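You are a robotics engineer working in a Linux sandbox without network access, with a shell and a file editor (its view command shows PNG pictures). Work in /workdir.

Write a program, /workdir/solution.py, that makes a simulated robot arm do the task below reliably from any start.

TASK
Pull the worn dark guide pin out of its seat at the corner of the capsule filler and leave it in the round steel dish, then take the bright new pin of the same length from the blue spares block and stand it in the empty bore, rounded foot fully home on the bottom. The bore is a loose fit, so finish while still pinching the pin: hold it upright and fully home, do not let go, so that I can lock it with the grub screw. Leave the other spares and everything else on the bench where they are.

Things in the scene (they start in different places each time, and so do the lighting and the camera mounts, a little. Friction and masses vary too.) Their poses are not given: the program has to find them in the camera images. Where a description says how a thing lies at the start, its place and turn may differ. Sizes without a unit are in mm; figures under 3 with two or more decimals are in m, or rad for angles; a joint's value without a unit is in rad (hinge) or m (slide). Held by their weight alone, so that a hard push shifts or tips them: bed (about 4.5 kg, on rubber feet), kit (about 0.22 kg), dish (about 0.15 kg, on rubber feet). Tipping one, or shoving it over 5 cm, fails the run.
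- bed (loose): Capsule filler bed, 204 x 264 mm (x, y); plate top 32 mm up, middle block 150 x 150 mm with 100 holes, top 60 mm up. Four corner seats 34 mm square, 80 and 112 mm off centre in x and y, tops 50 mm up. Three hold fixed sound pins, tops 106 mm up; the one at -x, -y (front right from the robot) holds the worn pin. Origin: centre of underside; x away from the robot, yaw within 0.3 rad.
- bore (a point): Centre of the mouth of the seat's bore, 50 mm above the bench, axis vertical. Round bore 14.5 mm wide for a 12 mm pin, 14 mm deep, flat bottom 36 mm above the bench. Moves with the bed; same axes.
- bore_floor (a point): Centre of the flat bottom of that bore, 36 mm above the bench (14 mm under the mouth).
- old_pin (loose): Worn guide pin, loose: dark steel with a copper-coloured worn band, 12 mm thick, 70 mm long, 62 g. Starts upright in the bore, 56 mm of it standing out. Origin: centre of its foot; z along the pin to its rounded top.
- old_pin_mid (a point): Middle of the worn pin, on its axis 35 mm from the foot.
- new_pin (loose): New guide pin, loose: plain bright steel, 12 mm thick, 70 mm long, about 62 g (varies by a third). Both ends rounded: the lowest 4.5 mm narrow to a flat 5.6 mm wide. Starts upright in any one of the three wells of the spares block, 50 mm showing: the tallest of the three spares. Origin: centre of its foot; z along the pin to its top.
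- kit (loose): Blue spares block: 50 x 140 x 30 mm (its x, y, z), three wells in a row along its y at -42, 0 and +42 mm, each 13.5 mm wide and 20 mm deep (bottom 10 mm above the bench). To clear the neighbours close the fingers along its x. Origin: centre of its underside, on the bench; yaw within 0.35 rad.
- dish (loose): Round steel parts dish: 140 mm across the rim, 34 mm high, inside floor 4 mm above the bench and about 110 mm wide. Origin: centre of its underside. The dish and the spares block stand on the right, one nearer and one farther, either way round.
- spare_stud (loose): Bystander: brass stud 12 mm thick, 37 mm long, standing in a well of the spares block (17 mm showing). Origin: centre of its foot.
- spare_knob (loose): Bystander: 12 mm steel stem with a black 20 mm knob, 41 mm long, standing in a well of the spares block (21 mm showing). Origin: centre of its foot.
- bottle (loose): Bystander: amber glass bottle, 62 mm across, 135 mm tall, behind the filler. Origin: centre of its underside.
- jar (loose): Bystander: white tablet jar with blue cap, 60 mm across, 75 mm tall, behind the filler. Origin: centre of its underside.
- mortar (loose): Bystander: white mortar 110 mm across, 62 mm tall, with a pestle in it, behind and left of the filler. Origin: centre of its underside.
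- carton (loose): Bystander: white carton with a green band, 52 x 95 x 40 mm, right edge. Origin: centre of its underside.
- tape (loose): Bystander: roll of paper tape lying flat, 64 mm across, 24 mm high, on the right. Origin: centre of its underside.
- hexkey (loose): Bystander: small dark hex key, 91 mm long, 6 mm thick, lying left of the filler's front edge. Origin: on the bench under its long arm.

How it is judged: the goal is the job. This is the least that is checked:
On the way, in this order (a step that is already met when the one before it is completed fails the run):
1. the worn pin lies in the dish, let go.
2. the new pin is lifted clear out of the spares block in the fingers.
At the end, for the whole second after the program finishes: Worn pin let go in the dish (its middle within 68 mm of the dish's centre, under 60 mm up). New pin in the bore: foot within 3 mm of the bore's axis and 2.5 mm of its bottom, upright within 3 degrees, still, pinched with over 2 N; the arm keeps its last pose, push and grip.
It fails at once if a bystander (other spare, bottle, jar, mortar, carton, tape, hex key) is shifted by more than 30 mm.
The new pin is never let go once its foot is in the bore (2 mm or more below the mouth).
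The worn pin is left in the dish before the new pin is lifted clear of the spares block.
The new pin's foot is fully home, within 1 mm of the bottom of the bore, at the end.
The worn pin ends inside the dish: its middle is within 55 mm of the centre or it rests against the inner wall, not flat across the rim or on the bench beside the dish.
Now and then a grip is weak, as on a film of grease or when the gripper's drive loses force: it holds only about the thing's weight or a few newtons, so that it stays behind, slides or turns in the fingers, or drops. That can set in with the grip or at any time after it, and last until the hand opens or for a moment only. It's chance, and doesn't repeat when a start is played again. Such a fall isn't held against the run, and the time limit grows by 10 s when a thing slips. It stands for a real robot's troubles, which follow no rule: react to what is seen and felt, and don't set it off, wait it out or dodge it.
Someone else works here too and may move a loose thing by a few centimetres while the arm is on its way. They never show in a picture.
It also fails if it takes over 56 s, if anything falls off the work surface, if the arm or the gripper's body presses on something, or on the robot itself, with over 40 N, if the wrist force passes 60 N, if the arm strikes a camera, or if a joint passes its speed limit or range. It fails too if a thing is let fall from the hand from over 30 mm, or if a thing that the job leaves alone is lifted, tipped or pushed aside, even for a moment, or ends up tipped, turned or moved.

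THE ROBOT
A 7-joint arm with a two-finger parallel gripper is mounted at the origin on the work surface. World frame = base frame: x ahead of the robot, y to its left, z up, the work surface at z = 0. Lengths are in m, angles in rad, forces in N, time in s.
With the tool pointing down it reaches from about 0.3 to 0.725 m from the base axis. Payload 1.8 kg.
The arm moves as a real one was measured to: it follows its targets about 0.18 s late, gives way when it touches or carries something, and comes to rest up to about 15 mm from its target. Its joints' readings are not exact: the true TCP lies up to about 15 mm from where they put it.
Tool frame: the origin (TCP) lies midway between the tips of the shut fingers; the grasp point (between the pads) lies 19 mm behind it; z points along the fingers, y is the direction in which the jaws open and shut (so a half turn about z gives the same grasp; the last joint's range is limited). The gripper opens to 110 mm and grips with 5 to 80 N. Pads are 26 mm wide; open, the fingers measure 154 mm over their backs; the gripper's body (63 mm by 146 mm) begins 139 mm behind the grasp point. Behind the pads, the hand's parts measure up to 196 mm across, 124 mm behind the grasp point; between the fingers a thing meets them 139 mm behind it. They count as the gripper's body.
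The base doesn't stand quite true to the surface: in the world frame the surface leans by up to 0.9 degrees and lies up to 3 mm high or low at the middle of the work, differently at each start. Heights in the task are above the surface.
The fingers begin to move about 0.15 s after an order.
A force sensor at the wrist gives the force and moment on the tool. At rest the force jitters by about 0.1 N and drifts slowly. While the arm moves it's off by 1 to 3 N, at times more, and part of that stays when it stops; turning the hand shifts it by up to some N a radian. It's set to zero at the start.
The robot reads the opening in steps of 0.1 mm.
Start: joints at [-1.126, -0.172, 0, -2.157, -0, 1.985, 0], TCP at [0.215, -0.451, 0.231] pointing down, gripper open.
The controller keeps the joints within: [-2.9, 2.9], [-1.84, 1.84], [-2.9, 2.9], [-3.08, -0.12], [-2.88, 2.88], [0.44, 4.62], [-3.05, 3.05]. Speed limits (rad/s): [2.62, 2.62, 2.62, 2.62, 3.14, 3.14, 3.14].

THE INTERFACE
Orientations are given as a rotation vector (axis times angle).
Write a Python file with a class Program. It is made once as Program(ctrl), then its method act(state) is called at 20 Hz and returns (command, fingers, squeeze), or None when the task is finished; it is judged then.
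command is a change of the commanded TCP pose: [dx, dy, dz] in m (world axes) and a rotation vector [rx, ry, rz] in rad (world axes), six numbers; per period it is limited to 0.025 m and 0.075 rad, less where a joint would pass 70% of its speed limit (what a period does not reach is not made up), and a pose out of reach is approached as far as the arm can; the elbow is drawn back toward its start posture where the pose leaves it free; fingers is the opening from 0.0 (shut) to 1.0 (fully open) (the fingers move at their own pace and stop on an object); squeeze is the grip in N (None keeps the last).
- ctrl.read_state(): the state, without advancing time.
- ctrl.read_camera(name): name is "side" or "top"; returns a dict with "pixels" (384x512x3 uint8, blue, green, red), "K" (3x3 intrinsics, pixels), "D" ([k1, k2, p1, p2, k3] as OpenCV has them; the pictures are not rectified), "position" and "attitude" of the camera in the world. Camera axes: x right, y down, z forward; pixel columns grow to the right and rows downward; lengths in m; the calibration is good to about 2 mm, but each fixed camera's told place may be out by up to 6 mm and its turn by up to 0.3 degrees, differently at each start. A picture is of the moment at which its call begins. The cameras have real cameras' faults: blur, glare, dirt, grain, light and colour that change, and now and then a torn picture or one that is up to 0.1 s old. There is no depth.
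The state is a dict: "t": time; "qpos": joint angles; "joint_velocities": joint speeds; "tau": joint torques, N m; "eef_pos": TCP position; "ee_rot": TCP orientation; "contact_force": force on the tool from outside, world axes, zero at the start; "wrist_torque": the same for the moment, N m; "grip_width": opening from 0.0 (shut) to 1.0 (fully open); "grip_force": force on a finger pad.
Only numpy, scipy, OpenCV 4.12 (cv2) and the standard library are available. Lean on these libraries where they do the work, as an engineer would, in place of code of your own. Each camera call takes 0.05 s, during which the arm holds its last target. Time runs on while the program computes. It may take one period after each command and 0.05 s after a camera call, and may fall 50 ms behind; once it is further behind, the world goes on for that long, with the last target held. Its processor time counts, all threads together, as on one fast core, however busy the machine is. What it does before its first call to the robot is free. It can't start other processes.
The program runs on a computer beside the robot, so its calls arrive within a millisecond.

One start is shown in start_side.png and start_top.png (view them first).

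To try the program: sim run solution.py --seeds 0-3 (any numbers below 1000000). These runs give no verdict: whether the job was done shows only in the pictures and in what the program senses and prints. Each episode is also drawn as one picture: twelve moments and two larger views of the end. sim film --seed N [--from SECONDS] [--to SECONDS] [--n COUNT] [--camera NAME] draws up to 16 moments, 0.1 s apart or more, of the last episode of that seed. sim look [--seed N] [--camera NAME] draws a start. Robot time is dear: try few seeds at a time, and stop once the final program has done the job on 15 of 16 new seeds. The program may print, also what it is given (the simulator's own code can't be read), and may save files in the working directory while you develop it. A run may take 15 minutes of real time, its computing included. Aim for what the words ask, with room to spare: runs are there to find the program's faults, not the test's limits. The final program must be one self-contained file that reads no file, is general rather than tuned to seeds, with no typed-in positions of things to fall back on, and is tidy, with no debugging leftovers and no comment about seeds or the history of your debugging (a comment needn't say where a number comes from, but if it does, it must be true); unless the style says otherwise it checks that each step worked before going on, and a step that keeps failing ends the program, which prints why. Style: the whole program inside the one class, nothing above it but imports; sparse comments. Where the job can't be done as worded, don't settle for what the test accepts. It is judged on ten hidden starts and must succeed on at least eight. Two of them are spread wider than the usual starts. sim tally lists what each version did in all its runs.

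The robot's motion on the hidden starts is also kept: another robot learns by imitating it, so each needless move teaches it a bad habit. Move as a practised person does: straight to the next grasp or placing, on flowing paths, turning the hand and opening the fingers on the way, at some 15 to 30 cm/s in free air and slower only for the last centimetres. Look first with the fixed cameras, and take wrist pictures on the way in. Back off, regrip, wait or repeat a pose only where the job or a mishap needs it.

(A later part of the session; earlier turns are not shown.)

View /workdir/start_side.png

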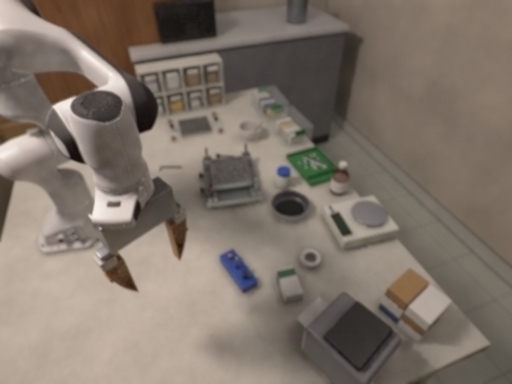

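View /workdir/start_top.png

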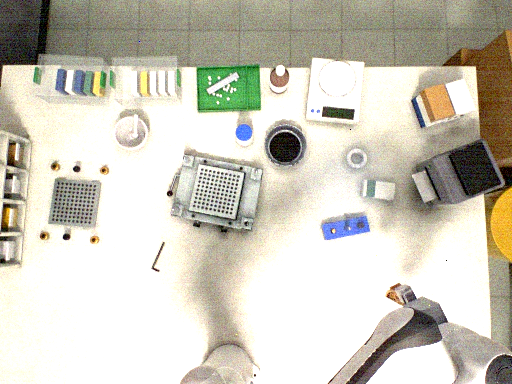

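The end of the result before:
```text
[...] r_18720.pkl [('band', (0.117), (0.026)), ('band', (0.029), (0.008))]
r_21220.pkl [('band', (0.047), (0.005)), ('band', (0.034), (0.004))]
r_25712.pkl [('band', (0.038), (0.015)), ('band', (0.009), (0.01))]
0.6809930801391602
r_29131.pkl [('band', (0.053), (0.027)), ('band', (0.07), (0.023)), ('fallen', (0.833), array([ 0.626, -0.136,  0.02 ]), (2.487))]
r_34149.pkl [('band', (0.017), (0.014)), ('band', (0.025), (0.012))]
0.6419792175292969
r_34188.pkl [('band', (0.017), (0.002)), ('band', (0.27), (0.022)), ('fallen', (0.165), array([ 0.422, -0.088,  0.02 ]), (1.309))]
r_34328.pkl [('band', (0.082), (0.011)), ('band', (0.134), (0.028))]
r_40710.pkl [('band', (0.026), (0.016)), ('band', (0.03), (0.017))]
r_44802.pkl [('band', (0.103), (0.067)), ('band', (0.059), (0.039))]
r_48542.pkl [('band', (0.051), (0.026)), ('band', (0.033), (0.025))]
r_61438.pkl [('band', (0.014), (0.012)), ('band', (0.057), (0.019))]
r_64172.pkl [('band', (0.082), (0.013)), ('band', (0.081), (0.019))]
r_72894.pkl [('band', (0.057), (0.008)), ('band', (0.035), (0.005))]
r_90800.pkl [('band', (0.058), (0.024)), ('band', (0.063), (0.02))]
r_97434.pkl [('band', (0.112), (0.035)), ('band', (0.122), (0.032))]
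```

```bash
cd /workdir && cat solution.py
```

```bash
cd /workdir && cat rec.py inj.py; ls . dev | head -100; sim tally
```

```text
import itertools

import cv2
import numpy as np
from scipy.ndimage import map_coordinates
from scipy.optimize import minimize
from scipy.spatial.transform import Rotation


class Program:
    """Swaps the capsule filler's worn guide pin for the new one.

    Things are placed on a map made by the top camera. A Kalman filter ties the joint
    readings and the side camera to that map, from pictures of the hand and from touch.
    The jaws stay in line with the side camera: closing them centres a pin one way,
    and the camera shows where it is the other way.
    """

    BORE = np.array([-0.080, -0.112, 0.0])
    HOLE_PITCH = 0.013
    WELLS = (-0.042, 0.0, 0.042)
    MOUTH, BORE_FLOOR, BORE_PLAY = 0.050, 0.036, 0.00125
    KIT_TOP, WELL_FLOOR = 0.030, 0.010
    DISH_RIM, DISH_FLOOR = 0.034, 0.004
    PIN_LENGTH, PIN_RADIUS = 0.070, 0.006
    WORK_CENTRE = np.array([0.5, -0.1, 0.0])
    UP = np.array([0.0, 0.0, 1.0])

    CRUISE, SPEED, TURN_RATE = 0.150, 0.27, 1.1
    STROKE, OPENING, GRIP_DEPTH = 0.110, 0.034, 0.033
    SQUEEZE, PRESS = 40.0, 5.0

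    # Finger sections: distance behind the tip, half width, thickness.
    FINGER = ((0.0, 0.0095, 0.0035), (0.038, 0.0112, 0.021), (0.075, 0.013, 0.033), (0.11, 0.015, 0.039))
    HAND_LENGTH, SENSOR_LEVER, CAP_BACK, CAP_RADIUS = 0.241, 0.38, 0.423, 0.0335
    # Modified Denavit-Hartenberg rows: a, d, alpha in quarter turns.
    LINKS = np.array([(0, 0.333, 0), (0, 0, -1), (0, 0.316, 1), (0.0825, 0, 1),
                      (-0.0825, 0.384, -1), (0, 0, 1), (0.088, 0, 1)])
    JOINT_STIFFNESS, JOINT_DAMPING = (40, 30, 50, 25, 35, 25, 10), (4, 6, 5, 5.5, 3.5, 2.5, 1.4)
    FLANGE_STIFFNESS, FLANGE_DAMPING = np.repeat([400, 15], 3), np.repeat([37, 2], 3)
    FRICTION = np.array([0.78, 0.98, 0.9, 0.94, 0.78, 0.38, 0.43])
    ARM_MASS, LAG = 2.8, 0.13

    # The calibration errors that act in each frame: joints, top camera, side camera, bench.
    FRAMES = {"arm": (-1, 0, 0, 0), "top": (0, 1, 0, 0), "side": (0, 0, 1, 0), "map": (0, 1, 0, 1)}
    ERROR_SPREAD = np.r_[[0.007] * 7, 0.0035, 0.0035, 0.001, [0.003] * 3, [0.0035] * 3, [0.003] * 3,
                         0.0, 0.0, 0.002, 0.008, 0.008, 0.0]

    class Failed(Exception):
        pass

    def __init__(self, ctrl):
        self.ctrl = ctrl
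        self.state = ctrl.read_state()
        self.dt = 0.05
        self.home = self.state["eef_pos"].copy()
        self.sent = (self.home, self.rotation())
        self.ref, self.ref_turn = self.home, (self.rotation() * self.attitude(np.zeros(3)).inv()).as_rotvec()
        self.velocity, self.accel, self.spin = np.zeros((3, 3))
        self.ahead, self.trim, self.servo = np.zeros(6), np.zeros(6), np.ones(6)
        self.trail, self.wrenches, self.zero = [], [], np.zeros(3)
        self.opening, self.push = self.STROKE, 0.0
        self.gripped_width, self.slipped, self.feeble_ticks = None, False, 0
        self.reach, self.aside = 0.0, 0.0
        self.errors, self.cov = np.zeros(len(self.ERROR_SPREAD)), np.diag(self.ERROR_SPREAD ** 2)
        self.eyes = dict.fromkeys(("top", "side"), self.WORK_CENTRE)
        self.poses, self.sightings, self.first_looks = {}, {}, {}
        self.first_top, self.well, self.lifted_from = None, None, None
        self.job = self.work()

    def act(self, state):
        self.dt = float(np.clip(state["t"] - self.state["t"], 0.05, 0.1))
        self.state = state
        self.feel()
        try:
            next(self.job)
        except StopIteration:
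            return None
        except self.Failed as why:
            print(f"Stopped: {why}.")
            return None
        return self.command(), self.opening / self.STROKE, self.SQUEEZE

    def note(self, *a):
        pass

    # The job

    def work(self):
        self.survey()
        yield from self.remove_old_pin()
        yield from self.fit_new_pin()

    def remove_old_pin(self):
        def foot():
            return self.bore(self.BORE_FLOOR)

        def over_dish():
            return self.over(self.place(self.poses["dish"], [0, 0, self.DISH_FLOOR + 0.008 + self.longest_reach()]))

        def carry(clear, until=lambda: False):
            return self.travel(over_dish, self.DISH_RIM + 0.01, ("dish", "kit"), clear, 0.008, until=until)

        for _ in range(4):
            yield from self.take(foot, ("bed", "hand"), self.OPENING + 0.012)
            if not self.holding():
                break
            if not self.slipped:
                self.feel_bore()
                yield from carry(self.MOUTH + 0.006 + self.reach, lambda: self.slipped_over(foot()))
            if not self.slipped_over(foot()):
                break
            yield from self.put_back(foot, self.MOUTH)
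        for _ in range(3):
            if self.holding():
                touched = yield from self.touch_down(self.DISH_FLOOR + self.reach - 0.012)
                if touched and not self.slipped and self.reach > 0.02:
                    self.feel_dish()
                if np.linalg.norm(self.tcp()[:2] - self.poses["dish"][:2]) < 0.04:
                    yield from self.let_go()
                    return
            fallen = yield from self.seek_fallen_pin()
            if fallen is None:
                return
            yield from self.pick_up(*fallen)
            if self.holding():
                yield from carry(self.tcp()[2] + 0.02)
        raise self.Failed("the worn pin could not be brought to the dish")

    def fit_new_pin(self):
        def foot():
            return self.place(self.poses["kit"], [0, self.well, self.WELL_FLOOR])

        def over_bore():
            return self.over_hole(self.bore(self.MOUTH))

        def needs_regrip():
            return self.slipped_over(foot()) or self.feeble_ticks > 6

        for _ in range(4):
            yield from self.take(foot, ("kit", "wrist", "hand"), self.OPENING)
            if not self.holding():
                raise self.Failed("the new pin was not found in its well")
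            yield from self.travel(over_bore, self.MOUTH + 0.02, ("bed", "hand"), self.KIT_TOP + 0.006 + self.reach,
                                   0.003, until=needs_regrip)
            felt = self.holding() and not needs_regrip() and (yield from self.seat(over_bore()[0]))
            if not self.holding() and not self.slipped_over(foot()):
                raise self.Failed("the new pin fell from the fingers")
            if not needs_regrip():
                self.note("end", self.tcp() - self.bore(self.BORE_FLOOR + self.reach), self.force(), self.width())
                print("Done: the new pin is home" if felt else "Done, unconfirmed: the grip was too weak to feel the bore",
                      f"(pinch {self.state['grip_force']:.0f} N, push {self.force()[2]:.0f} N).")
                return
            yield from self.put_back(foot, self.KIT_TOP)
        raise self.Failed("the new pin kept slipping")

    def take(self, foot, watch, opening):
        """Pinch the pin that stands with its foot at the given place."""
        def grasp():
            return self.over(foot() + self.UP * (self.PIN_LENGTH - self.GRIP_DEPTH))

        for _ in range(2):
            self.opening = opening
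            yield from self.travel(grasp, foot()[2] + self.PIN_LENGTH + 0.012, watch, 0.08, 0.003, early=0.008)
            yield from self.pinch(grasp)
            if self.holding():
                self.reach, self.aside = self.tcp()[2] - foot()[2], (foot() - self.tcp()) @ self.across()
                self.note("aside", self.rotation().inv().apply(foot() - self.tcp()) * 1e3)
                return
            yield from self.let_go()
            yield from self.nudge(self.tcp() + self.UP * 0.06)

    def slipped_over(self, hole):
        return self.slipped and np.linalg.norm((self.ref + self.correction()[0] - hole)[:2]) < 0.007

    def put_back(self, foot, mouth):
        """Stand a slipping pin in its hole again and open the fingers for a fresh grip."""
        def over_hole():
            return self.over_hole(np.r_[foot()[:2], mouth])

        self.note("putback")
        yield from self.brake()
        if not self.slipped_over(foot()) or self.to_go(over_hole()[0])[2] < 0:
            yield from self.travel(over_hole, mouth + 0.03, ("wrist",), self.MOUTH + 0.006 + self.reach, 0.003)
        if self.holding():
            yield from self.touch_down(foot()[2] + self.reach, over_hole()[0])
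        yield from self.let_go()

    def seat(self, aim):
        """Press the pin home, trying spots around the aim if it lands beside the bore; True if felt to be home."""
        spots = [(0, 0), (1, 0), (-1, 0), (0, 1), (0, -1), (2, 0), (-2, 0), (-1, 1), (1, 1), (1, -1), (-1, -1)]
        for x, y in spots:
            spot = aim + 0.005 * (x * self.across() + y * np.cross(self.UP, self.across()))
            if x or y:
                yield from self.nudge(np.r_[spot[:2], self.tcp()[2] + 0.001])
            touched = yield from self.press_home(spot)
            short = self.tcp()[2] - self.reach - self.BORE_FLOOR
            self.note("short", short, self.slipped, self.weak())
            # A weak grip cannot feel for the walls; it would only turn the pin.
            if self.weak() or not self.holding() or not touched:
                return False
            if not self.slipped and abs(short) < 0.007:
                return True
            if (yield from self.centre_in_bore(aim)):
                return (yield from self.press_home(self.tcp()))
        raise self.Failed("the new pin did not find the bore")

    def press_home(self, spot):
        lowest = self.MOUTH + 0.008
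        touched = yield from self.touch_down(lowest, spot)
        self.servo[:3] = 0
        heights = []
        for _ in range(40):
            heights.append(self.tcp()[2])
            if len(heights) > 7 and heights[-6] - heights[-1] < 0.0003 and not 0 < self.feeble_ticks <= 6:
                break
            self.ref, self.push = self.state["eef_pos"].copy(), self.PRESS * (heights[-1] > lowest + 0.001)
            yield
        return touched

    def centre_in_bore(self, aim):
        """Feel for a wall on either side; if both are there, centre the pin and undo any turn it has taken."""
        reach, across = self.tcp()[2] - self.BORE_FLOOR, self.across()
        self.relax()
        yield from self.nudge(self.tcp() + self.UP * 0.004)
        self.tare()
        walls = []
        for way in (across, -across):
            start = self.tcp()
            for _ in range(30):
                self.advance(0.012 * way)
                yield
                if self.force() @ way < -0.6 or (self.tcp() - start) @ way > 0.0055:
                    break
            blocked = self.force() @ way < -0.6
            self.relax()
            if not blocked:
                self.note("free", walls)
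                return False
            walls.append((self.tcp() - aim) @ across)
        offset = np.mean(walls)
        lean = (offset - np.clip(offset, -0.0007, 0.0007)) / ((reach + self.PIN_LENGTH) / 2) if self.slipped else 0.0
        self.note("captive", np.array(walls) * 1e3, reach, np.degrees(lean))
        yield from self.nudge(self.tcp() + (offset - walls[1] - lean * reach) * across, lean * np.cross(across, self.UP))
        self.reach = reach
        return True

    def seek_fallen_pin(self):
        """Clear the view and find the worn pin: its place and direction, or None if it fell into the dish."""
        yield from self.let_go()
        yield from self.travel(lambda: self.over(self.home), 0.0, ("wrist",), 0.08, 0.02, early=0.02)
        yield from self.brake()
        last = None
        for _ in range(12):
            top = self.picture("top")
            pin = self.find_fallen_pin(top)
            if pin is None and self.band_in_dish(top):
                return None
            if pin is not None and last is not None and np.linalg.norm(pin[0] - last[0]) < 0.004:
                return pin
            last = pin
            yield from range(4)
        raise self.Failed("the worn pin fell and was not found lying still")

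    def pick_up(self, point, direction):
        yaw = (direction + np.pi / 2) % np.pi - np.pi / 2
        yield from self.travel(lambda: (point + self.UP * 0.014, yaw), point[2] + 0.07, ("wrist",), 0.0, 0.003)
        yield from self.touch_down(point[2] - 0.004, point)
        yield from self.pinch()
        self.reach = 0.005

    def bore(self, z):
        return self.place(self.poses["bed"], self.BORE + self.UP * z)

    def over(self, point):
        """A goal at the point, with the jaws in line with the side camera."""
        ray = point - self.eyes["side"]
        return point, np.arctan2(ray[1], ray[0]) - np.pi / 2

    def over_hole(self, mouth):
        point, yaw = self.over(mouth + self.UP * (0.006 + self.longest_reach()))
        return point - self.aside * self.across(), yaw

    def longest_reach(self):
        """How far below the fingertips the pin may end."""
        return max(self.reach, self.PIN_LENGTH - 0.004) if self.slipped else self.reach

    # Motion

    def travel(self, goal, safe, watch, clear, tolerance, early=0.0, until=lambda: False):
        """Rise past `clear`, arc over the bench and come down on the goal, centred once below `safe`."""
        start, first_height, deadline = self.ref[:2], self.tcp()[2], self.state["t"] + 8
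        watch = itertools.cycle(watch)
        carrying = self.holding()
        for tick in itertools.count():
            if until() or (carrying and not self.holding()):
                return
            if self.state["t"] > deadline:
                raise self.Failed("the arm did not reach its goal")
            gone = np.linalg.norm(self.ref[:2] - start)
            if tick % 2:
                self.look(next(watch), np.linalg.norm(goal()[0] - self.tcp()))
            point, yaw = goal()
            shift, tilt = self.correction()
            across = (point - shift - self.ref)[:2]
            gap, height = np.linalg.norm(across), self.ref[2] + shift[2]
            heights = np.array([safe + self.longest_reach(), self.CRUISE + self.reach])
            level = np.interp(gap, [0.004, 0.012, 0.07, max(gone + gap, 0.08)],
                              [point[2], *heights.clip(point[2]), max(heights[1], first_height)])
            rise = self.approach_speed(level - height, 5, 0.0 if early or gap > 0.004 else 0.035)
            rise = max(rise, -np.sqrt(0.07 ** 2 + 0.55 * max(0.0, height - heights[0])))
            gate = np.clip((self.tcp()[2] - clear) / 0.04, 0, 1) if gone < 0.03 and gap > 0.012 else 1.0
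            self.advance(np.r_[gate * across / max(gap, 1e-9) * self.approach_speed(gap, 4.5), rise])
            turn = (tilt.inv() * Rotation.from_euler("z", yaw)).as_rotvec() - self.ref_turn
            self.spin = self.spin + self.shorten(gate * self.shorten(5 * turn, self.TURN_RATE) - self.spin, 4 * self.dt)
            self.ref_turn = self.ref_turn + self.spin * self.dt
            yield
            miss = self.tcp() - point
            centred = np.linalg.norm(miss[:2]) < tolerance and np.linalg.norm(turn) < 0.05
< truncated lines 320-586 >
...&= hand.inv().apply(tcp - points)[:, 2] < 0.095
            parts.append((points[bare], normals[bare]))
        outline = [np.vstack(part) for part in zip(*parts)]
        if abs((tcp - cam["position"]) @ self.across()) < 0.25:
            self.measure(cam, "arm", "finger backs", outline, (0.4,), self.UP)
        else:
            self.measure(cam, "arm", "fingers", outline, (0.4, 0.9))

    # Finding things

    def survey(self):
        wells = np.zeros(3)
        for _ in range(8):
            top, side = self.picture("top"), self.picture("side")
            before = self.poses
            found = {name: self.find(top, name) for name in ("bed", "kit", "dish")}
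            self.note("survey", found)
            self.poses = {name: pose for name, (pose, score) in found.items() if score > (0.6 if name == "bed" else 0.2)}
            if len(self.poses) == 3:
                wells += self.well_scores(top)
                if len(before) == 3 and all(self.apart(before[name], self.poses[name]) < 0.002 for name in before):
                    break
        else:
            raise self.Failed("the filler, the spares block and the dish were not all found")
        self.well, self.first_top, self.sightings = self.WELLS[wells.argmax()], top, dict(self.poses)
        kit = self.outline(side, self.place(self.poses["kit"], self.solid("kit")))
        if not self.measure(side, "map", "kit", kit, (0.3, 0.5), least=0.2):
            self.measure(side, "map", "kit in glare", kit, (0.6, 1.2))
        self.see_hand(side)
        self.first_looks = {name: (self.side_plan(side, name, 0.09)[0], self.poses[name][2]) for name in ("kit", "dish")}

    def look(self, name, distance):
        """Take one picture on the way: refine the calibration, and notice if a thing has been moved."""
        if name in ("kit", "dish") and distance < 0.05:
            return
        cam = self.picture("top" if name in ("bed", "wrist") else "side")
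        if name == "hand":
            self.see_hand(cam)
        elif cam["name"] == "top":
            self.see_wrist(cam)
        if name not in self.poses or distance < 0.05:
            return
        pose = self.follow_bed(cam) if name == "bed" else self.follow(cam, name)
        if self.apart(pose, self.poses[name]) > 0.003 and self.apart(pose, self.sightings[name]) < 0.005:
            self.note("moved", name, pose - self.poses[name])
            self.poses[name] = pose
        self.sightings[name] = pose

    @staticmethod
    def apart(a, b):
        return np.linalg.norm((a - b) * [1, 1, 0.1])

    def find(self, cam, name):
        """Search the whole of the reach where the thing may stand; returns its pose and a score."""
        yaws = np.arange(-0.55, 0.56, 0.05)
        if name == "bed":
            pose, share = self.find_holes(cam, (0.55, 0.06), (0.24, 0.26), yaws)
            return pose, share(pose)
        step, z, centre = 0.003, 0.03, (0.52, -0.25)
        view, grid = self.plan_view(cam, self.feature(cam, name), centre, (0.37, 0.39), z, step)

        def template(yaw):
            inside = self.footprint(self.place((0, 0, yaw), self.solid(name)), step, 40).astype(np.float32)
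            return cv2.GaussianBlur(inside, (0, 0), 4) - inside

        return self.fit_outline(cam, name, self.scan(view, grid, template, yaws[::2] if name == "kit" else [0.0]))

    def find_holes(self, cam, centre, span, yaws):
        """The pose of the filler's grid of holes, and a function for the share of them that shows at a pose."""
        step = 0.002
        view, grid = self.plan_view(cam, self.feature(cam, "bed"), centre, np.add(span, 0.084), 0.06, step)
        view = np.log(view.clip(0) + 0.15)
        ring = cv2.circle(np.zeros((7, 7), np.uint8), (3, 3), 3, 1)
        spots = np.tanh((cv2.erode(view, ring) - view).clip(0) / 0.15)
        dips = cv2.GaussianBlur(view, (0, 0), 2.0) - cv2.GaussianBlur(view, (0, 0), 0.7)
        ticks = (np.arange(10) - 4.5) * self.HOLE_PITCH
        holes = np.array(list(itertools.product(ticks, ticks, [0.0])))

        def template(yaw):
            patch = np.zeros((85, 85), np.float32)
            patch[tuple(np.rint(self.place((0, 0, yaw), holes)[:, :2] / step + 42).astype(int).T)] = 1
            return cv2.GaussianBlur(patch, (0, 0), 1.0)

        def at_holes(image, pose):
            return self.sample(image, (self.place(pose, holes) - grid[0, 0])[:, 1::-1] / step)

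        def refined(pose):
            seen = at_holes(spots, pose) > 0.2
            return self.polish(lambda p: at_holes(dips, p) @ seen, pose)[0]

        # The grid repeats, so the best match may lie whole holes off.
        pose = refined(self.scan(spots, grid, template, yaws))
        shifts = self.HOLE_PITCH * np.array(list(itertools.product(range(-2, 3), range(-2, 3), [0])))
        pose = max((np.r_[xy, pose[2]] for xy in self.place(pose, shifts)[:, :2]), key=lambda p: at_holes(spots, p).sum())
        return refined(pose), lambda p: np.mean(at_holes(spots, p) > 0.2)

    def fit_outline(self, cam, name, pose):
        points, normals = self.outline(cam, self.place(pose, self.solid(name)))
        local = self.place((0, 0, -pose[2]), points - [*pose[:2], 0])
        gradients, free = self.gradients(cam, name), np.array([1, 1, name == "kit"])
        pose, score = self.polish(
            lambda p: self.edge_score(gradients, self.project(cam, self.place(p * free, local)), normals), pose)
        return pose * free, score

    def well_scores(self, cam):
        """How well the picture fits the new pin in each well, with the brass stud and black knob in the others."""
        blue, _, red = cv2.split(cam["image"])
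        brass, black = [], []
        for y in self.WELLS:
            spot, disc = (self.project(cam, self.place(self.poses["kit"], self.rings(*((r, 0.047) for r in radii)) + [0, y, 0]))
                          for radii in ((0.001, 0.003), (0.002, 0.005, 0.008)))
            brass.append(self.sample(red - blue, spot).mean())
            black.append(-self.sample(blue, disc).mean())
        self.note("well", np.round(brass, 2), np.round(black, 2))
        return [max(brass[stud] + black[knob] for stud, knob in itertools.permutations({0, 1, 2} - {pin}))
                for pin in range(3)]

    def follow_bed(self, cam):
        pose = self.poses["bed"]
        found, share = self.find_holes(cam, pose, (0.07, 0.07), pose[2] + np.arange(-5, 6) * 0.05)
        self.note("look", "bed", (found - pose) * 1e3, share(found), share(pose))
        return found if share(found) > max(0.5, share(pose) + 0.05) else pose

    def follow(self, cam, name):
        """Find the spares block or the dish in the side camera by how it first looked."""
        (first, first_yaw), pose = self.first_looks[name], self.poses[name]
        view, grid = self.side_plan(cam, name, 0.165)
        margin, yaws = ([1.5, 1.2, 1], pose[2] + np.arange(-3, 4) * 0.1) if name == "kit" else (1.08, [0.0])

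        def mismatch(yaw):
            inside = self.footprint(self.place((0, 0, yaw), self.solid(name) * margin), 0.003, 30).astype(np.uint8)
            image = cv2.warpAffine(first, cv2.getRotationMatrix2D((30, 30), np.degrees(yaw - first_yaw), 1), (61, 61))
            scores = cv2.matchTemplate(view, image, cv2.TM_CCOEFF_NORMED, mask=inside)
            return 1 - np.nan_to_num(scores, posinf=0.0)

        here = mismatch(pose[2])[25, 25]
        if here < 0.06:
            return pose
        table = np.array([mismatch(yaw) for yaw in yaws])
        turn, row, col = np.unravel_index(table.argmin(), table.shape)
        found = np.r_[grid[row + 30, col + 30, :2], yaws[turn]]
        self.note("look", name, (found - pose) * 1e3, table.min(), here)
        if np.linalg.norm((found - pose)[:2]) < 0.008 or table.min() > min(0.2, here / 2):
            return pose
        return self.fit_outline(self.aligned(cam, "map"), name, found)[0] if name == "kit" else found

    def find_fallen_pin(self, cam):
        """The place under a dark bar that was not there at first, and its direction; or None."""
        step = 0.003
        (now, grid), (then, _) = (self.plan_view(c, np.log(self.feature(c, "pin").clip(0) + 0.15), self.WORK_CENTRE,
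                                                 (0.25, 0.35), 0.02, step) for c in (cam, self.first_top))
        shape = np.array(list(itertools.product((-0.031, 0.031), (-0.002, 0.002), [0.0])))

        def darkness(view, yaw):
            bar = self.footprint(self.place((0, 0, yaw), shape), step, 12).astype(np.float32)
            along = cv2.filter2D(view, -1, bar / bar.sum())
            beside = np.rint(np.array([-np.sin(yaw), np.cos(yaw)]) * 0.014 / step).astype(int)
            return np.minimum(np.roll(along, beside, (0, 1)), np.roll(along, -beside, (0, 1))) - along

        yaws = np.linspace(0, np.pi, 24, endpoint=False)
        scores = np.array([darkness(now, yaw) - darkness(then, yaw).clip(0) for yaw in yaws])
        turn, row, col = np.unravel_index(scores.argmax(), scores.shape)
        self.note("fallen", scores.max(), grid[row, col], yaws[turn])
        if scores.max() < 0.3:
            return None
        x, y, _ = np.abs(self.place((0, 0, -self.poses["bed"][2]), grid[row, col] - [*self.poses["bed"][:2], 0]))
        surface = 0.06 if max(x, y) < 0.075 else 0.032 if x < 0.102 and y < 0.132 else 0.0
        ray = grid[row, col] - cam["position"]
        point = cam["position"] + ray * (surface + self.PIN_RADIUS - cam["position"][2]) / ray[2]
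        return point - self.UP * self.PIN_RADIUS, yaws[turn]

    def band_in_dish(self, cam):
        """Whether the worn pin's copper band shows inside the dish."""
        blue, _, red = cv2.split(cv2.GaussianBlur(cam["image"], (0, 0), 0.8))
        inside = self.rings(*((radius, 0.012) for radius in np.arange(0.002, 0.056, 0.002)), count=96)
        redness = self.sample(red - blue, self.project(cam, self.place(self.find(cam, "dish")[0], inside)))
        self.note("band", redness.max() - np.median(redness), redness.std())
        return redness.max() - np.median(redness) > max(0.04, 5 * redness.std())

    # Pictures

    def picture(self, name):
        cam = self.ctrl.read_camera(name)
        image = cam["pixels"].astype(np.float32)
        bench = np.median(image[110:330:4, 150:370:4], axis=(0, 1)).clip(1)
        self.eyes[name] = cam["position"]
        return cam | {"name": name, "image": image / bench, "axes": Rotation.from_rotvec(cam["attitude"]).as_matrix()}

    def aligned(self, cam, frame):
        """The camera with its pose given in another frame."""
        motion = self.effect(cam["position"], cam["name"], frame) @ self.errors
        return cam | {"position": cam["position"] + motion[:3],
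                      "axes": Rotation.from_rotvec(motion[3:]).as_matrix() @ cam["axes"]}

    @staticmethod
    def project(cam, points):
        local = (points - cam["position"]) @ cam["axes"]
        xy = local[..., :2] / local[..., 2:]
        r2 = np.sum(xy * xy, axis=-1, keepdims=True)
        k1, k2, _, _, k3 = cam["D"]
        return xy * (1 + r2 * (k1 + r2 * (k2 + r2 * k3))) * cam["K"].diagonal()[:2] + cam["K"][:2, 2]

    @staticmethod
    def feature(cam, name):
        """An image in which the named thing is darker than its surroundings."""
        tints = {"kit": (-0.8, 0.0, 1.1), "kit in glare": (-1.3, 0.0, 1.35),
                 "fingers": (1.2, 0.3, -0.5), "finger backs": (1.5, 0.25, -1.6)}
        weights = tints.get(name, (0.3, 0.4, 0.3))
        return cam["image"] @ np.array(weights, np.float32)

    def gradients(self, cam, name):
        smooth = cv2.GaussianBlur(self.feature(cam, name), (0, 0), 0.7)
        return [cv2.Sobel(smooth, -1, dx, 1 - dx, scale=0.125) for dx in (1, 0)]

    @staticmethod
    def sample(image, pixels):
        return map_coordinates(image, [pixels[..., 1], pixels[..., 0]], order=1, mode="nearest")

    def edge_score(self, gradients, pixels, normals):
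        rise = sum(self.sample(gradient, pixels) * normals[:, i] for i, gradient in enumerate(gradients))
        return np.mean(np.tanh(rise / 0.25), axis=-1)

    @staticmethod
    def rings(*rings, count=24):
        turn = np.linspace(0, 2 * np.pi, count, endpoint=False)
        return np.array([(radius * np.cos(a), radius * np.sin(a), z) for radius, z in rings for a in turn])

    def solid(self, name):
        if name == "kit":
            return np.array(list(itertools.product((-0.025, 0.025), (-0.07, 0.07), (0.0, self.KIT_TOP))))
        return self.rings((0.070, self.DISH_RIM))

    @staticmethod
    def footprint(vertices, step, half):
        corners = np.rint((vertices[:, 1::-1] / step + half) * 16).astype(np.int32)
        return cv2.fillConvexPoly(np.zeros((2 * half + 1,) * 2, np.uint8), cv2.convexHull(corners), 1, shift=4) > 0

    def outline(self, cam, vertices):
        """Points along the silhouette of a convex solid, and their outward normals in the picture."""
        pixels = self.project(cam, vertices)
        hull = cv2.convexHull(pixels.astype(np.float32), returnPoints=False).ravel()
        points, normals = [], []
        for a, b in zip(hull, np.roll(hull, -1)):
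            du, dv = pixels[b] - pixels[a]
            count = max(1, round(np.hypot(du, dv)))
            points.extend(vertices[a] + np.outer((np.arange(count) + 0.5) / count, vertices[b] - vertices[a]))
            normals.extend([(dv / count, -du / count)] * count)
        return np.array(points), np.array(normals)

    def plan_view(self, cam, image, centre, half, z, step):
        """The image laid on a level plane, rows along x and columns along y, and the points it shows."""
        xs, ys = (c + np.arange(-round(h / step), round(h / step) + 1) * step for c, h in zip(centre, half))
        grid = np.stack(np.meshgrid(xs, ys, z, indexing="ij"), axis=-1)[:, :, 0]
        pixels = self.project(cam, grid).astype(np.float32)
        return cv2.remap(image, pixels, None, cv2.INTER_CUBIC, borderMode=cv2.BORDER_REPLICATE), grid

    def side_plan(self, cam, name, half):
        return self.plan_view(self.aligned(cam, "map"), self.feature(cam, name), self.poses[name], (half, half), 0.03, 0.003)

    @staticmethod
    def scan(view, grid, template, yaws):
        best = (-np.inf, None)
        for yaw in yaws:
            patch = template(yaw)
            _, score, _, (col, row) = cv2.minMaxLoc(cv2.matchTemplate(view, patch, cv2.TM_CCOEFF))
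            if score > best[0]:
                best = (score, np.r_[grid[row + len(patch) // 2, col + len(patch) // 2, :2], yaw])
        return best[1]

    @staticmethod
    def polish(score, pose):
        unit = np.array([0.0015, 0.0015, 0.02])
        options = {"initial_simplex": np.vstack([np.zeros(3), np.eye(3)]), "xatol": 0.05, "fatol": 1.0, "maxfev": 80}
        fit = minimize(lambda v: -score(pose + v * unit), np.zeros(3), method="Nelder-Mead", options=options)
        return pose + fit.x * unit, -fit.fun
```

```text
import sys, pickle, os, time
import numpy as np
sys.path.insert(0,'/workdir')
import solution
np.set_printoptions(precision=3,suppress=True,linewidth=200)
class Tap:
    def __init__(s,c): s.c=c; s.im=[]
    def read_state(s): return s.c.read_state()
    def read_camera(s,n):
        st=s.c.read_state(); c=s.c.read_camera(n); s.im.append((n,st,dict(c))); s.im=s.im if len(s.im)<100 else s.im[:10]+s.im[11::2]; return c
class Program(solution.Program):
    def __init__(s,ctrl):
        s.log=[]; s.notes=[]; super().__init__(Tap(ctrl))
        s.k='%05d'%(time.time_ns()//1000%100000)
    def note(s,*a): s.notes.append('%.2f '%s.state['t']+' '.join(('%.4f'%x if isinstance(x,float) else str(x)) for x in a))
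    def act(s,st):
        out=None
        try:
            out=super().act(st)
            s.log.append(dict(st,ref=s.ref.copy(),cmd=s.sent[0].copy(),cmdrot=s.sent[1].as_rotvec(),refrot=s.attitude(s.ref_turn).as_rotvec(),trim=s.trim.copy(),errors=s.errors.copy(),poses=dict(s.poses),reach=s.reach,op=s.opening,push=s.push,F=s.force(),tcp=s.tcp()))
        finally:
            if out is None or st['t']>54:
                pickle.dump((s.log,s.ctrl.im,s.notes),open(f'/workdir/dev/r_{s.k}.pkl','wb'))
                if out is None:
                    print('rec',s.k)
                    for n in s.notes:
                        if n.split()[1] not in('fingers','finger','wrist','kit','hand','look','survey','well','register','pin'): print(n)
        return out
import sys,os; sys.path.insert(0,'/workdir')
import rec, numpy as np
MODE=open('/workdir/dev/mode').read().split()
class Program(rec.Program):
    done=()
    def take(s,foot,watch,opening):
        if 'kitmove' in MODE and 'kit' in watch and 'k' not in s.done: s.done+=('k',); s.poses['kit']=s.poses['kit']+[.02,-.02,.1]
        if 'bedmove' in MODE and 'bed' in watch and 'b' not in s.done: s.done+=('b',); s.poses['bed']=s.poses['bed']+[-.025,.018,.08]
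        yield from super().take(foot,watch,opening)
        if 'kit' in watch:
            s.t1=s.state['t']
            if 'miss' in MODE: s.aside+=.0065
    def feel(s):
        if 'feeble' in MODE and hasattr(s,'t1') and 'f' not in s.done and s.state['t']>s.t1+1.0:
            if s.gripped_width is None: s.done+=('f',)
            else: s.state=dict(s.state,grip_force=2.0)
        if 'lift' in MODE and hasattr(s,'t1') and 'l' not in s.done and s.state['t']>s.t1+.3:
            s.done+=('l',); s.slipped=True
        super().feel()
    def act(s,st):
        o=super().act(st)
        if o and 'drop' in MODE and s.holding() and 'd' not in s.done and np.linalg.norm((s.tcp()-s.bore(0))[:2])>float(MODE[-1]): s.done+=('d',); s.until=st['t']+.25
        if o and st['t']<getattr(s,'until',0): o=(o[0],.15,o[2])
        return o
.:
dev
ex1.py
inj.py
pics
probe.py
rec.py
rec2.py
rec3.py
rec4.py
solution.py
start_side.png
start_top.png

dev:
S.png
T.png
U.png
U0.png
U1.png
amb.py
armsim.py
cap.py
crops.py
e1_0.pkl
est.py
fit.py
fp.py
gf.py
hv.py
id2.py
id3.py
id4.py
id5.py
ident.py
ks.py
mode
off.py
off2.py
off3.py
p0.pkl
p1.pkl
p2.pkl
p3.pkl
p4.pkl
p5.pkl
p6.pkl
p7.pkl
per.py
pics
r_0.pkl
r_04642.pkl
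r_09302.pkl
r_18720.pkl
r_21220.pkl
r_25712.pkl
r_29131.pkl
r_34149.pkl
r_34188.pkl
r_34328.pkl
r_36865.pkl
r_40710.pkl
r_44802.pkl
r_48542.pkl
r_61438.pkl
r_64172.pkl
r_72894.pkl
r_90800.pkl
r_97434.pkl
replay.py
show.py
tune.py
v.py
v1.py
v2.py
v3.py
wl.py
version 1, probe.py: 8 runs, on seeds 0-7; peak wrist force 0 N, highest fall 0 mm, largest shift of a thing to be left alone 0 mm
version 2, ex1.py: 1 runs, on seeds 0; peak wrist force 11 N, highest fall 0 mm, largest shift of a thing to be left alone 0 mm
version 3, rec.py: 2 runs, on seeds 0-1; peak wrist force 6 N, highest fall 0 mm, largest shift of a thing to be left alone 4 mm
version 4, rec2.py: 10 runs, on seeds 2-4,6-9; peak wrist force 16 N, highest fall 0 mm, largest shift of a thing to be left alone 2 mm
version 5, rec3.py: 1 runs, on seeds 5; peak wrist force 13 N, highest fall 0 mm, largest shift of a thing to be left alone 0 mm
version 6, rec4.py: 2 runs, on seeds 10-11; peak wrist force 8 N, highest fall 0 mm, largest shift of a thing to be left alone 0 mm
version 7, rec.py: 4 runs, on seeds 12-15; peak wrist force 11 N, highest fall 0 mm, largest shift of a thing to be left alone 4 mm
version 8, inj.py: 4 runs, on seeds 16-19; peak wrist force 9 N, highest fall 117 mm, largest shift of a thing to be left alone 1 mm
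The program as it stands hasn't run.
```

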